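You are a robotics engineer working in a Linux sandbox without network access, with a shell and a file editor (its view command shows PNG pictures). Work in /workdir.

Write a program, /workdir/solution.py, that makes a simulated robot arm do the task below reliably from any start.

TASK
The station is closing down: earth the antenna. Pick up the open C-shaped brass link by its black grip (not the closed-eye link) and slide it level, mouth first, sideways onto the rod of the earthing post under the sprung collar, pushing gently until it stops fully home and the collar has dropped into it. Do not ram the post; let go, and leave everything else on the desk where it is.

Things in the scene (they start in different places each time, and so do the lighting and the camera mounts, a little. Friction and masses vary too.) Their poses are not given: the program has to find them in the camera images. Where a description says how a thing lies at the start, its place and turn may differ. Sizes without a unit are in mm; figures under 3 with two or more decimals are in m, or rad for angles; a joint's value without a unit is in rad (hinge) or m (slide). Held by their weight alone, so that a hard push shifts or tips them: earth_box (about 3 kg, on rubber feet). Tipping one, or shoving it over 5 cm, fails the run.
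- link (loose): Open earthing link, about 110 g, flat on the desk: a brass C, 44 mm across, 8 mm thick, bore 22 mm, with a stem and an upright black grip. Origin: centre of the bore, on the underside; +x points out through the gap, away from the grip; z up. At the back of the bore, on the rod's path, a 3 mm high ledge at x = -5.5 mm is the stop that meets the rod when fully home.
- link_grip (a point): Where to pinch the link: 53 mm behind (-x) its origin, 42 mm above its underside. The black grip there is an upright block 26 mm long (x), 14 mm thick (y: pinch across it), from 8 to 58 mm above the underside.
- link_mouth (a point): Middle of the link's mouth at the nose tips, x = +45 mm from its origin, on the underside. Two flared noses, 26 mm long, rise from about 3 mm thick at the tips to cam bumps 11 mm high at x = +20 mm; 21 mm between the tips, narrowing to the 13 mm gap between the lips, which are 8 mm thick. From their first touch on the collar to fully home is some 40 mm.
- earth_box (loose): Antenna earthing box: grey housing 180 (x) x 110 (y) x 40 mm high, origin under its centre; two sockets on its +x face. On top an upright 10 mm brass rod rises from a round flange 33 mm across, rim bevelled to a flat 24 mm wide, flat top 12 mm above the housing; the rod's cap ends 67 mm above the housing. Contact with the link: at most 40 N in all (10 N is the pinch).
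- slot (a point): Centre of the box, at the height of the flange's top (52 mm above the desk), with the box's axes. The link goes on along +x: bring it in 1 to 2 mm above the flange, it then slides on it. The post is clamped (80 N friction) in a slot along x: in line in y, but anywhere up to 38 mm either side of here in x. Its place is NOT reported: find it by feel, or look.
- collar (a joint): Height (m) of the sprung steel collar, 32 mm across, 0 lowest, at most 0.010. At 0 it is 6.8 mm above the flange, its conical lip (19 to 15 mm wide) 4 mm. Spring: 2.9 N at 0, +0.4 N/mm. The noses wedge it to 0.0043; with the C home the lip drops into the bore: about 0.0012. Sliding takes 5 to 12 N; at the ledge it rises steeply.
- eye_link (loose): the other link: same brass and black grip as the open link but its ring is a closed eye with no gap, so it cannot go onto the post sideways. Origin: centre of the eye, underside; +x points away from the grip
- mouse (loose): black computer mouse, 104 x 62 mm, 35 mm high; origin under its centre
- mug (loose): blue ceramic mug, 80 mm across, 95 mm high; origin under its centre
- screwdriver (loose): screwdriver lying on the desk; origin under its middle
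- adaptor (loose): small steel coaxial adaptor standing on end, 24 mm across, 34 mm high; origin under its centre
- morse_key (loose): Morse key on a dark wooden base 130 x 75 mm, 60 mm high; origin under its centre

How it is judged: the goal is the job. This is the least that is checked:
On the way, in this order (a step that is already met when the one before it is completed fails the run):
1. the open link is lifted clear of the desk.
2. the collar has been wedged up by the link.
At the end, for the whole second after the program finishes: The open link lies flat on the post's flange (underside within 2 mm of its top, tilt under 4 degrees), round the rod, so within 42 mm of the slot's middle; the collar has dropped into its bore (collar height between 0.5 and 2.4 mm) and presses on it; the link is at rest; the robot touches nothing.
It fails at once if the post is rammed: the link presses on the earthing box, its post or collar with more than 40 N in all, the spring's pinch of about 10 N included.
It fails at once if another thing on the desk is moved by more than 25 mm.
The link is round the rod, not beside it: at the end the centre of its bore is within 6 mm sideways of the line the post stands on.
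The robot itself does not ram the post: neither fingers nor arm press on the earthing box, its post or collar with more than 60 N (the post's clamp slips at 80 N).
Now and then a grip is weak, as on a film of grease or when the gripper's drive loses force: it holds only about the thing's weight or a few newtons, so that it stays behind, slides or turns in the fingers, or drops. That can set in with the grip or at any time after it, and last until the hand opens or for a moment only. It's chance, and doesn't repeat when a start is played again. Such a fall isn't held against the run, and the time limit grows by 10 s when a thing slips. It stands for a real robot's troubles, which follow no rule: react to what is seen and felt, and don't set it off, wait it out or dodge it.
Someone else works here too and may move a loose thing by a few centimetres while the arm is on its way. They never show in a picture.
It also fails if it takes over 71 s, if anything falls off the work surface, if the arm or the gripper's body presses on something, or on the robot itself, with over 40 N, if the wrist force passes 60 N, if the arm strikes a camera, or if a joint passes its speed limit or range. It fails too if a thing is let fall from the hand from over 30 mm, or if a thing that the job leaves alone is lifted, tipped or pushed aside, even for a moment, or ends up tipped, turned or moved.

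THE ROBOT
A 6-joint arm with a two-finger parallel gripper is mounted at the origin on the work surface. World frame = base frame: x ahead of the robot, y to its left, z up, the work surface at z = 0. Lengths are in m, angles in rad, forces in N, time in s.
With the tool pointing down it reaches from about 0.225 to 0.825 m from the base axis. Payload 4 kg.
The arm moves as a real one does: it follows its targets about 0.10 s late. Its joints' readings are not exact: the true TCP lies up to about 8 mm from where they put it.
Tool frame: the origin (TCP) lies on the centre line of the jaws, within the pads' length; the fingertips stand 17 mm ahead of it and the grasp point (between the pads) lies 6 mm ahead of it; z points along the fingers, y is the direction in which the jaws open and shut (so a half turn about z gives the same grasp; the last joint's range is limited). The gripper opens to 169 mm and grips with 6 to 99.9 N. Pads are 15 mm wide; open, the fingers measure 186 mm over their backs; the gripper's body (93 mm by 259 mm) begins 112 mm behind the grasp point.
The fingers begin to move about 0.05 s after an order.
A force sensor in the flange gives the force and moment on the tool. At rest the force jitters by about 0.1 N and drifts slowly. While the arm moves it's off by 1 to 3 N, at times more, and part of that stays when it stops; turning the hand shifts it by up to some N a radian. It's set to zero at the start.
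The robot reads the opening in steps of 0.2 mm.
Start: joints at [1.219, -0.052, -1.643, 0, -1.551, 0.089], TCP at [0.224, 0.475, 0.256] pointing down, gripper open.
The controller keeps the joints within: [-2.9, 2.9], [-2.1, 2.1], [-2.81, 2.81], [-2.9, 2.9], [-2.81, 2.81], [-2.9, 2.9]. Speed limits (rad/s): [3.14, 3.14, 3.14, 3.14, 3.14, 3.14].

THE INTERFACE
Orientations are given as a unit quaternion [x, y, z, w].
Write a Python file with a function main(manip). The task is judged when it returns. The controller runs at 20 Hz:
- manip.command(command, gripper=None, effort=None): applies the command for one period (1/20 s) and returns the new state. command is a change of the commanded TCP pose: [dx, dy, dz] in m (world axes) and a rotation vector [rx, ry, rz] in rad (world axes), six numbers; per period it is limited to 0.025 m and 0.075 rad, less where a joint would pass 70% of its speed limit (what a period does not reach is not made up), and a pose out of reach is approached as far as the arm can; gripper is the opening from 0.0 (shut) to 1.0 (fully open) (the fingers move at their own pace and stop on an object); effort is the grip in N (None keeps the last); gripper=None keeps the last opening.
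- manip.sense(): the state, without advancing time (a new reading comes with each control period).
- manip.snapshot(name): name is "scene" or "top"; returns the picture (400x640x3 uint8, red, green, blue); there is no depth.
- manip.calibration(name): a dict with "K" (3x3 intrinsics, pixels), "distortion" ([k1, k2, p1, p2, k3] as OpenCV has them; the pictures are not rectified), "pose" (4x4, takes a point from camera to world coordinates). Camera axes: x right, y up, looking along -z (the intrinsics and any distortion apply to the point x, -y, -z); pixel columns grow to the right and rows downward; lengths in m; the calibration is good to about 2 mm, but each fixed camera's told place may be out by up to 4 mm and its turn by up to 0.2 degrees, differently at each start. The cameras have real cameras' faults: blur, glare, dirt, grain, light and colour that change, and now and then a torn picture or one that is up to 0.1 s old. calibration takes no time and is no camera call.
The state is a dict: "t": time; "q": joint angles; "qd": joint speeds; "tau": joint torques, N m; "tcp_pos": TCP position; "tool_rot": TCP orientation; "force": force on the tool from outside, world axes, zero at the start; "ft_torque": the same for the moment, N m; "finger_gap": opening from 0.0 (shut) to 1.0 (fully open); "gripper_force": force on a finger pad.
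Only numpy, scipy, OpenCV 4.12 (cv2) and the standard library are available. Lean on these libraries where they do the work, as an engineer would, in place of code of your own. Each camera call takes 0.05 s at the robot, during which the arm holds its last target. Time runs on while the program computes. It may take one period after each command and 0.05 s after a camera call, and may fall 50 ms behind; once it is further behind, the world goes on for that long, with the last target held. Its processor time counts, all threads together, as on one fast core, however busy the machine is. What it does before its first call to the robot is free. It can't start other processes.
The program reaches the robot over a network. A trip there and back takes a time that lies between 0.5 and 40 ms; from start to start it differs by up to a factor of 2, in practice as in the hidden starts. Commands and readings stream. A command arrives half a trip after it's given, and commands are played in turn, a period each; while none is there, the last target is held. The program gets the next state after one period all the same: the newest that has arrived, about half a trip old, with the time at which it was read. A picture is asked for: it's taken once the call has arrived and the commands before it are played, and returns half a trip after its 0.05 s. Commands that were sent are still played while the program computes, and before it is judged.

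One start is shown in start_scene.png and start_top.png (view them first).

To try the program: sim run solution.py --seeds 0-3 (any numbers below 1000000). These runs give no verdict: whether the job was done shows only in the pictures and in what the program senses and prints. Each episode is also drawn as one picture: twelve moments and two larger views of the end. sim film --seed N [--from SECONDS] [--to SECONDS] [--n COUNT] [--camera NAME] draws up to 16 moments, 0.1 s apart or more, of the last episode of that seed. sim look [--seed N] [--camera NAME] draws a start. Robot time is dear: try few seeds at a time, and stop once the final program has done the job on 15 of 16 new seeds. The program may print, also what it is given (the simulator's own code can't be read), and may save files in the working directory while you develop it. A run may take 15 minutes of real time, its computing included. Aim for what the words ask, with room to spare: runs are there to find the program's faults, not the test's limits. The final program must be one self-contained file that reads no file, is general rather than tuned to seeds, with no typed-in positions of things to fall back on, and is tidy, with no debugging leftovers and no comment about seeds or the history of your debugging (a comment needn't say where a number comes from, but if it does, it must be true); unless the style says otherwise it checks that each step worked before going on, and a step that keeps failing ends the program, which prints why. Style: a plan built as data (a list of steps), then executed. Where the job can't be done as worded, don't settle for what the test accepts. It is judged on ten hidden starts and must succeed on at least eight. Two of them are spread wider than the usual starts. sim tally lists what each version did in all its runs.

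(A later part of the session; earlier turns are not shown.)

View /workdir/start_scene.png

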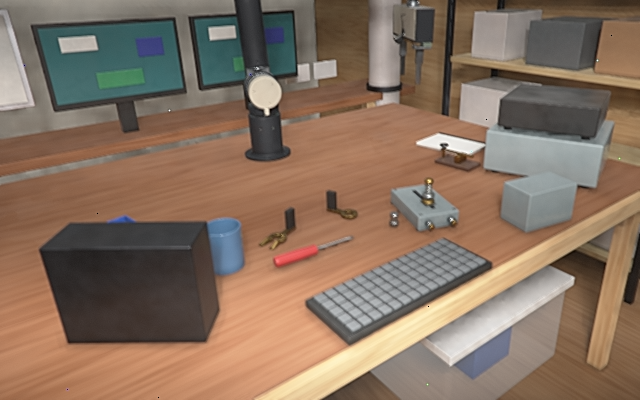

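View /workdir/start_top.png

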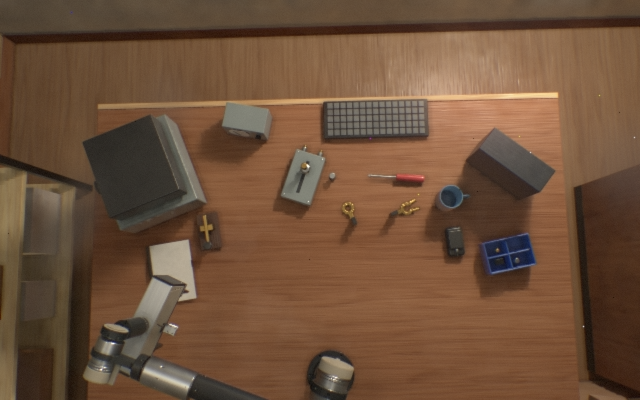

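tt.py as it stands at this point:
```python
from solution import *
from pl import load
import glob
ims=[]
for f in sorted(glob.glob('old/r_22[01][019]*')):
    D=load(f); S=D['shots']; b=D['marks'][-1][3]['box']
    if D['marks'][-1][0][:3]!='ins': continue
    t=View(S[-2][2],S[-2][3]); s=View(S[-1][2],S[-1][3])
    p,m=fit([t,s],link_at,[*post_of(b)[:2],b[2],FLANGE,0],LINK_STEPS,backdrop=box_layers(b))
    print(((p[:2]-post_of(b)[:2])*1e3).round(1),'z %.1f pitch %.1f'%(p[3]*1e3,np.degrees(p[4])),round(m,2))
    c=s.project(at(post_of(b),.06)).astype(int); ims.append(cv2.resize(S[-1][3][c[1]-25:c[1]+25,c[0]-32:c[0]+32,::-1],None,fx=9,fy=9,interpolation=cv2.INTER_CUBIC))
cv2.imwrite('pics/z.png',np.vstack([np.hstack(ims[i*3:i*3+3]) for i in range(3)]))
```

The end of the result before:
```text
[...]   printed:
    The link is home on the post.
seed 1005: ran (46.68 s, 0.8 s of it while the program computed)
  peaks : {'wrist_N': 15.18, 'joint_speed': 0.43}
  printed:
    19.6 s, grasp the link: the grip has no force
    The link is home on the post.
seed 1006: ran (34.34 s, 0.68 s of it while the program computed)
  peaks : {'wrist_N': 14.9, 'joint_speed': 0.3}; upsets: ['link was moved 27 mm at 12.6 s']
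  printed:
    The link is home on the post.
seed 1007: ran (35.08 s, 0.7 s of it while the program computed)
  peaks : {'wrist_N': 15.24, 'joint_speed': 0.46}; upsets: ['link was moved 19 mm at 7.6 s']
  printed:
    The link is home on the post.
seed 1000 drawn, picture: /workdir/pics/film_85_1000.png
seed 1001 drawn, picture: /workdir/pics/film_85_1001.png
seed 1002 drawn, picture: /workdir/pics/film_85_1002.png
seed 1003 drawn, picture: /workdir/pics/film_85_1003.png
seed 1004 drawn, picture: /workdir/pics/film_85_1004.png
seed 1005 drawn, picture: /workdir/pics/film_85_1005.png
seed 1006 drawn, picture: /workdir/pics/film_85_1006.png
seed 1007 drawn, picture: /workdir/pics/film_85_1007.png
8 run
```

```bash
cd /workdir; sim run solution.py --seeds 1008-1015 | sed 's/(forces smoothed.*limit)//'; python3 -c "
import cv2,glob,numpy as np
fs=sorted(glob.glob('pics/film_*_10[01][0-9].png'),key=lambda f:f[-8:]); ims=[]
for f in fs:
    a=cv2.imread(f); r=[cv2.resize(a[800:990,130:470],(425,238)),cv2.resize(a[835:945,885:1025],(303,238),interpolation=cv2.INTER_CUBIC)]
    r=np.hstack(r); cv2.putText(r,f[-8:-4],(5,20),0,.7,(255,255,255),2); ims.append(r)
ims+=[ims[0]*0]*2
cv2.imwrite('pics/z.png',np.vstack([np.hstack(ims[i*3:i*3+3]) for i in range(6)]))"
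```

View /workdir/pics/z.png

```text
seed 1008: ran (38.14 s, 1.0 s of it while the program computed)
  peaks : {'wrist_N': 22.2, 'joint_speed': 0.47}; upsets: ['link was moved 19 mm at 11.3 s']
  printed:
    16.4 s, grasp the link: the fingers met something on the way down to the grip
    23.0 s, grasp the link: the fingers met something on the way down to the grip
    29.5 s, grasp the link: the fingers met something on the way down to the grip
    36.0 s, grasp the link: the fingers met something on the way down to the grip
    Giving up: 'grasp the link' failed 4 times.
seed 1009: ran (33.76 s, 0.45 s of it while the program computed)
  peaks : {'wrist_N': 15.85, 'joint_speed': 0.51}; upsets: ['link was moved 32 mm at 2.5 s']
  printed:
    The link is home on the post.
seed 1010: ran (45.34 s, 0.99 s of it while the program computed)
  peaks : {'wrist_N': 16.53, 'joint_speed': 0.51}
  printed:
    19.0 s, grasp the link: the grip has no force
    The link is home on the post.
seed 1011: ran (34.34 s, 0.9 s of it while the program computed)
  peaks : {'wrist_N': 14.22, 'joint_speed': 0.5}; upsets: ['link was moved 32 mm at 3.0 s']
  printed:
    The link is home on the post.
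seed 1012: ran (34.15 s, 0.54 s of it while the program computed)
  peaks : {'wrist_N': 14.92, 'joint_speed': 0.37}
  printed:
    The link is home on the post.
seed 1013: ran (33.71 s, 0.57 s of it while the program computed)
  peaks : {'wrist_N': 13.79, 'joint_speed': 0.37}; upsets: ['link was moved 30 mm at 12.4 s']
  printed:
    The link is home on the post.
seed 1014: ran (47.92 s, 0.69 s of it while the program computed)
  peaks : {'wrist_N': 15.61, 'joint_speed': 0.51}
  printed:
    17.4 s, check the hold: the wrist cannot turn this grasp to the post
    The link is home on the post.
seed 1015: ran (34.29 s, 1.27 s of it while the program computed)
  peaks : {'wrist_N': 14.14, 'joint_speed': 0.48}; upsets: ['link was moved 29 mm at 12.0 s']
  printed:
    The link is home on the post.
seed 1008 drawn, picture: /workdir/pics/film_93_1008.png
seed 1009 drawn, picture: /workdir/pics/film_93_1009.png
seed 1010 drawn, picture: /workdir/pics/film_93_1010.png
seed 1011 drawn, picture: /workdir/pics/film_93_1011.png
seed 1012 drawn, picture: /workdir/pics/film_93_1012.png
seed 1013 drawn, picture: /workdir/pics/film_93_1013.png
seed 1014 drawn, picture: /workdir/pics/film_93_1014.png
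seed 1015 drawn, picture: /workdir/pics/film_93_1015.png
8 run
```

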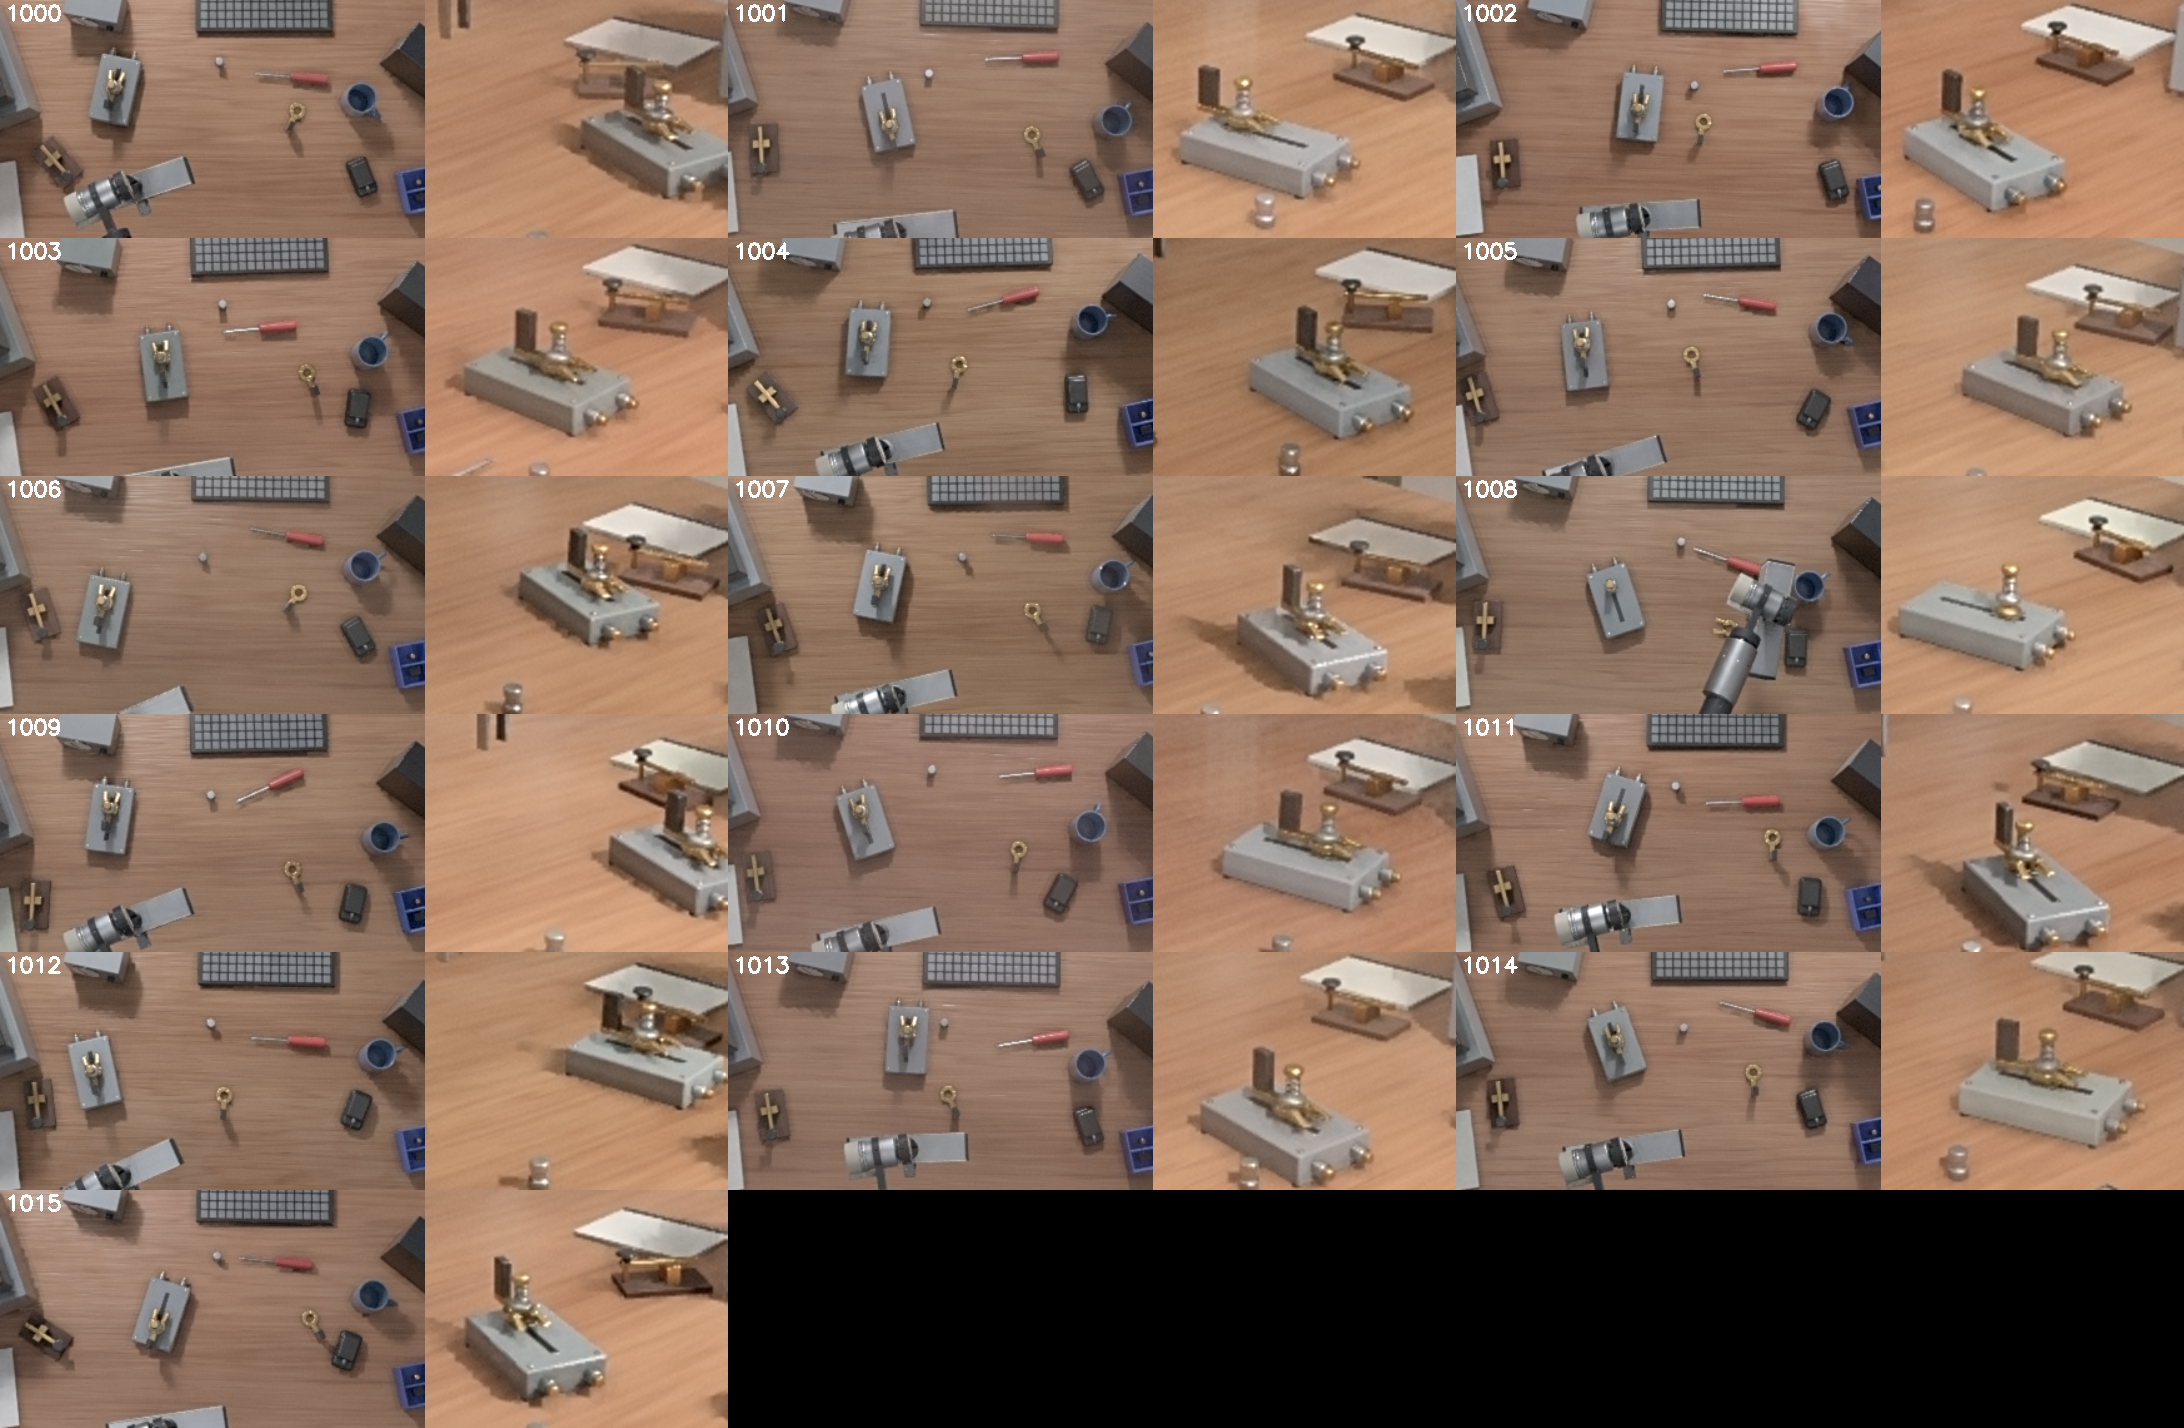

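```bash
cd /workdir; sim film --seed 1008 --from 13 --to 17 --n 6;sim film --seed 1008 --from 12.5 --to 17 --n 4 --camera top
```

View /workdir/pics/film_93_1008.png

```text
picture: /workdir/pics/part_3_1008.png
picture: /workdir/pics/part_4_1008.png
```

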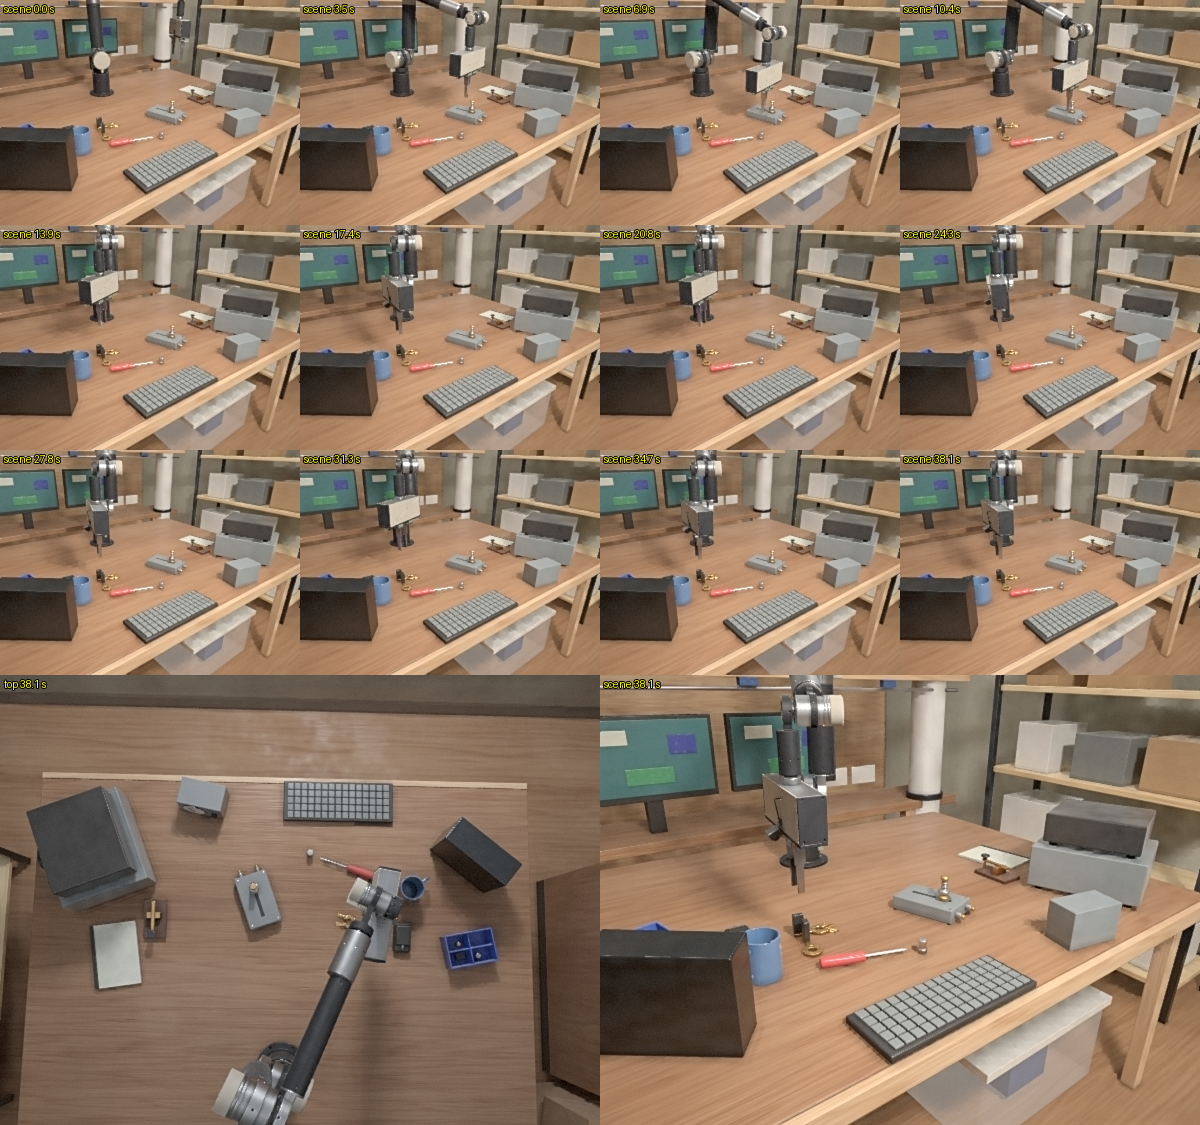

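```bash
cd /workdir; sim film --seed 1008 --from 12.9 --to 13 --n 1 --camera top; python3 -c "
import cv2,glob
for f in sorted(glob.glob('pics/part_*1008.png')): print(f,cv2.imread(f).shape)"
```

View /workdir/pics/part_4_1008.png

```text
picture: /workdir/pics/part_5_1008.png
pics/part_3_1008.png (600, 1200, 3)
pics/part_4_1008.png (900, 1200, 3)
pics/part_5_1008.png (450, 1200, 3)
```

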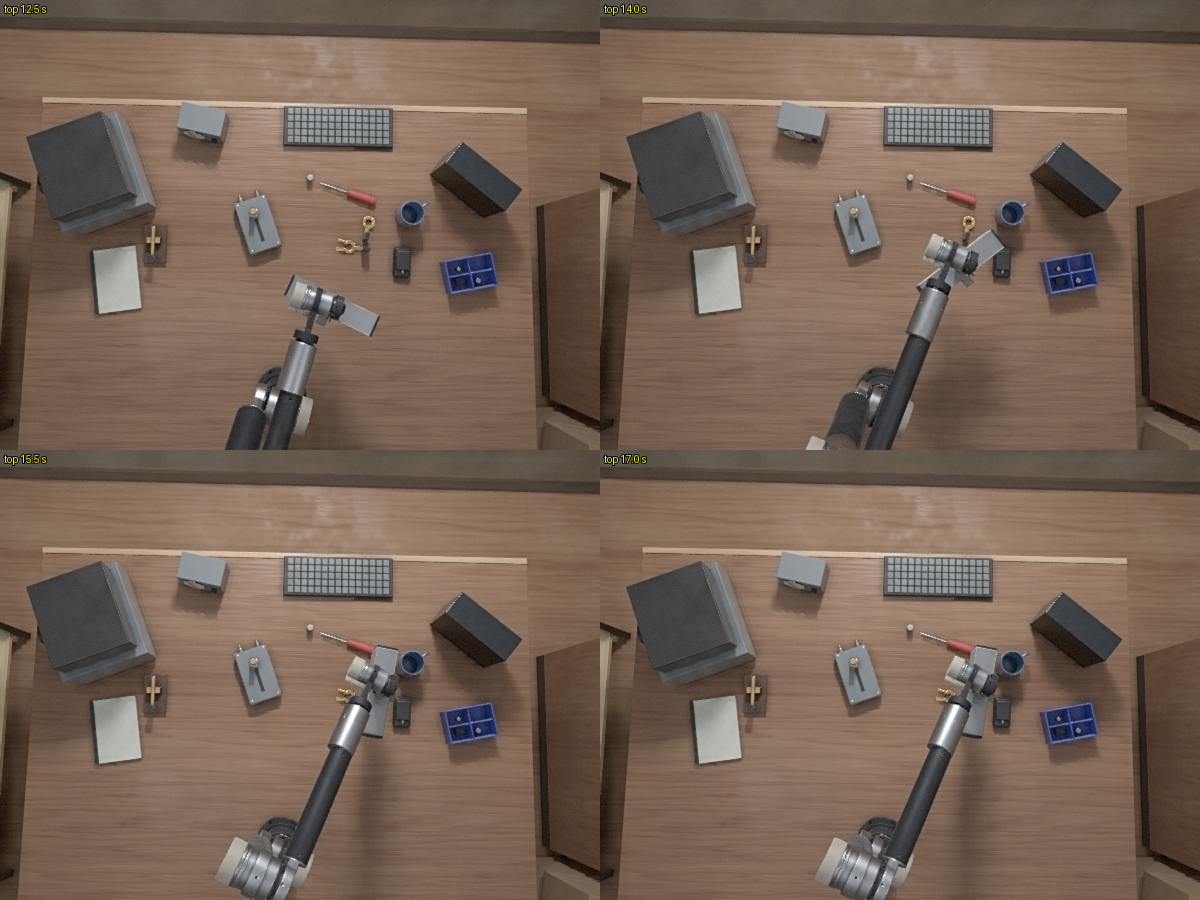

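```bash
cd /workdir; sim film --seed 1008 --from 16.1 --to 16.5 --n 4; python3 -c "
import cv2,glob,numpy as np
a=cv2.imread(sorted(glob.glob('pics/part_*1008.png'))[-1]); print(a.shape); t=cv2.imread('pics/part_4_1008.png')
z=lambda r:cv2.resize(r,(630,630),interpolation=cv2.INTER_CUBIC)
cv2.imwrite('pics/z.png',np.hstack([z(t[205:275,325:395]),z(a[210:300,165:255]),z(a[660:750,765:855])]))"; sim tally | tail -30; grep -n "print\|seed" solution.py; wc -l solution.py
```

View /workdir/pics/z.png

```text
picture: /workdir/pics/part_6_1008.png
(900, 1200, 3)
versions 1-12: 66 runs
version 13, x.py: 1 runs, on seeds 14; peak wrist force 15 N, highest fall 0 mm, largest shift of a thing to be left alone 0 mm
version 14, x.py: 1 runs, on seeds 14; peak wrist force 15 N, highest fall 0 mm, largest shift of a thing to be left alone 0 mm
version 15, dev.py: 1 runs, on seeds 20; peak wrist force 15 N, highest fall 102 mm, largest shift of a thing to be left alone 7 mm
version 16, dev.py: 1 runs, on seeds 21; peak wrist force 14 N, highest fall 82 mm, largest shift of a thing to be left alone 0 mm
version 17, dev.py: 1 runs, on seeds 24; peak wrist force 16 N, highest fall 0 mm, largest shift of a thing to be left alone 0 mm
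version 18, dev.py: 1 runs, on seeds 25; peak wrist force 14 N, highest fall 16 mm, largest shift of a thing to be left alone 0 mm
version 19, dev.py: 1 runs, on seeds 26; peak wrist force 16 N, highest fall 2 mm, largest shift of a thing to be left alone 0 mm
version 20, dev.py: 1 runs, on seeds 24; peak wrist force 14 N, highest fall 0 mm, largest shift of a thing to be left alone 0 mm
version 21, dev.py: 1 runs, on seeds 27; peak wrist force 15 N, highest fall 3 mm, largest shift of a thing to be left alone 0 mm
version 22, dev.py: 1 runs, on seeds 28; peak wrist force 15 N, highest fall 0 mm, largest shift of a thing to be left alone 0 mm
version 23, x.py: 1 runs, on seeds 29; peak wrist force 15 N, highest fall 0 mm, largest shift of a thing to be left alone 0 mm
version 24, solution.py as it stands: 16 runs, on seeds 1000-1015; peak wrist force 22 N, highest fall 0 mm, largest shift of a thing to be left alone 0 mm
910:        print(f"{job.arm.state['t']:.1f} s, {name}: {reason}")
926:            print(f"Giving up: could not recover from '{step.name}'.")
929:            print(f"Giving up: '{step.name}' failed {step.tries} times.")
932:    print("The link is home on the post.")
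936 solution.py
```

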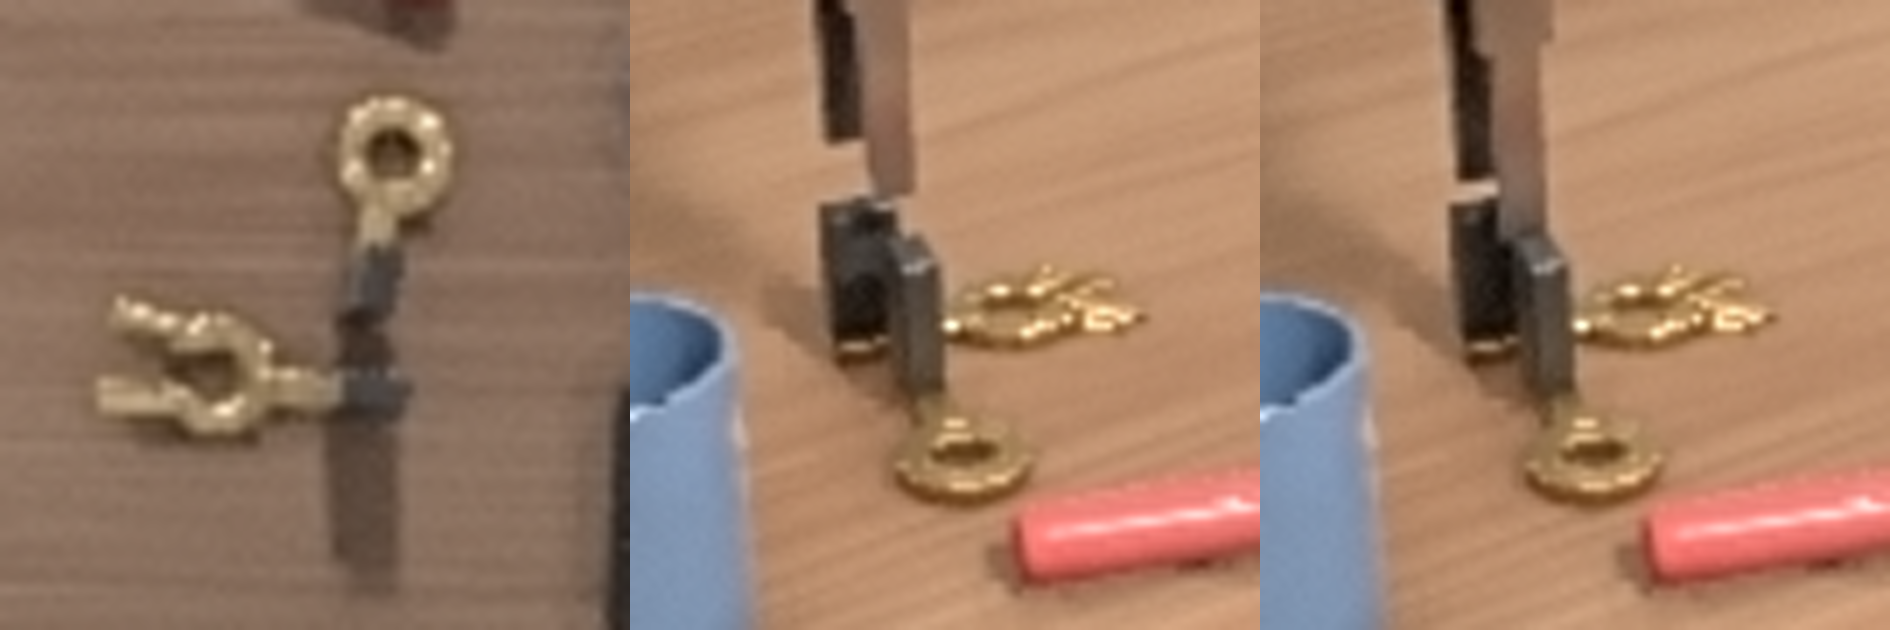

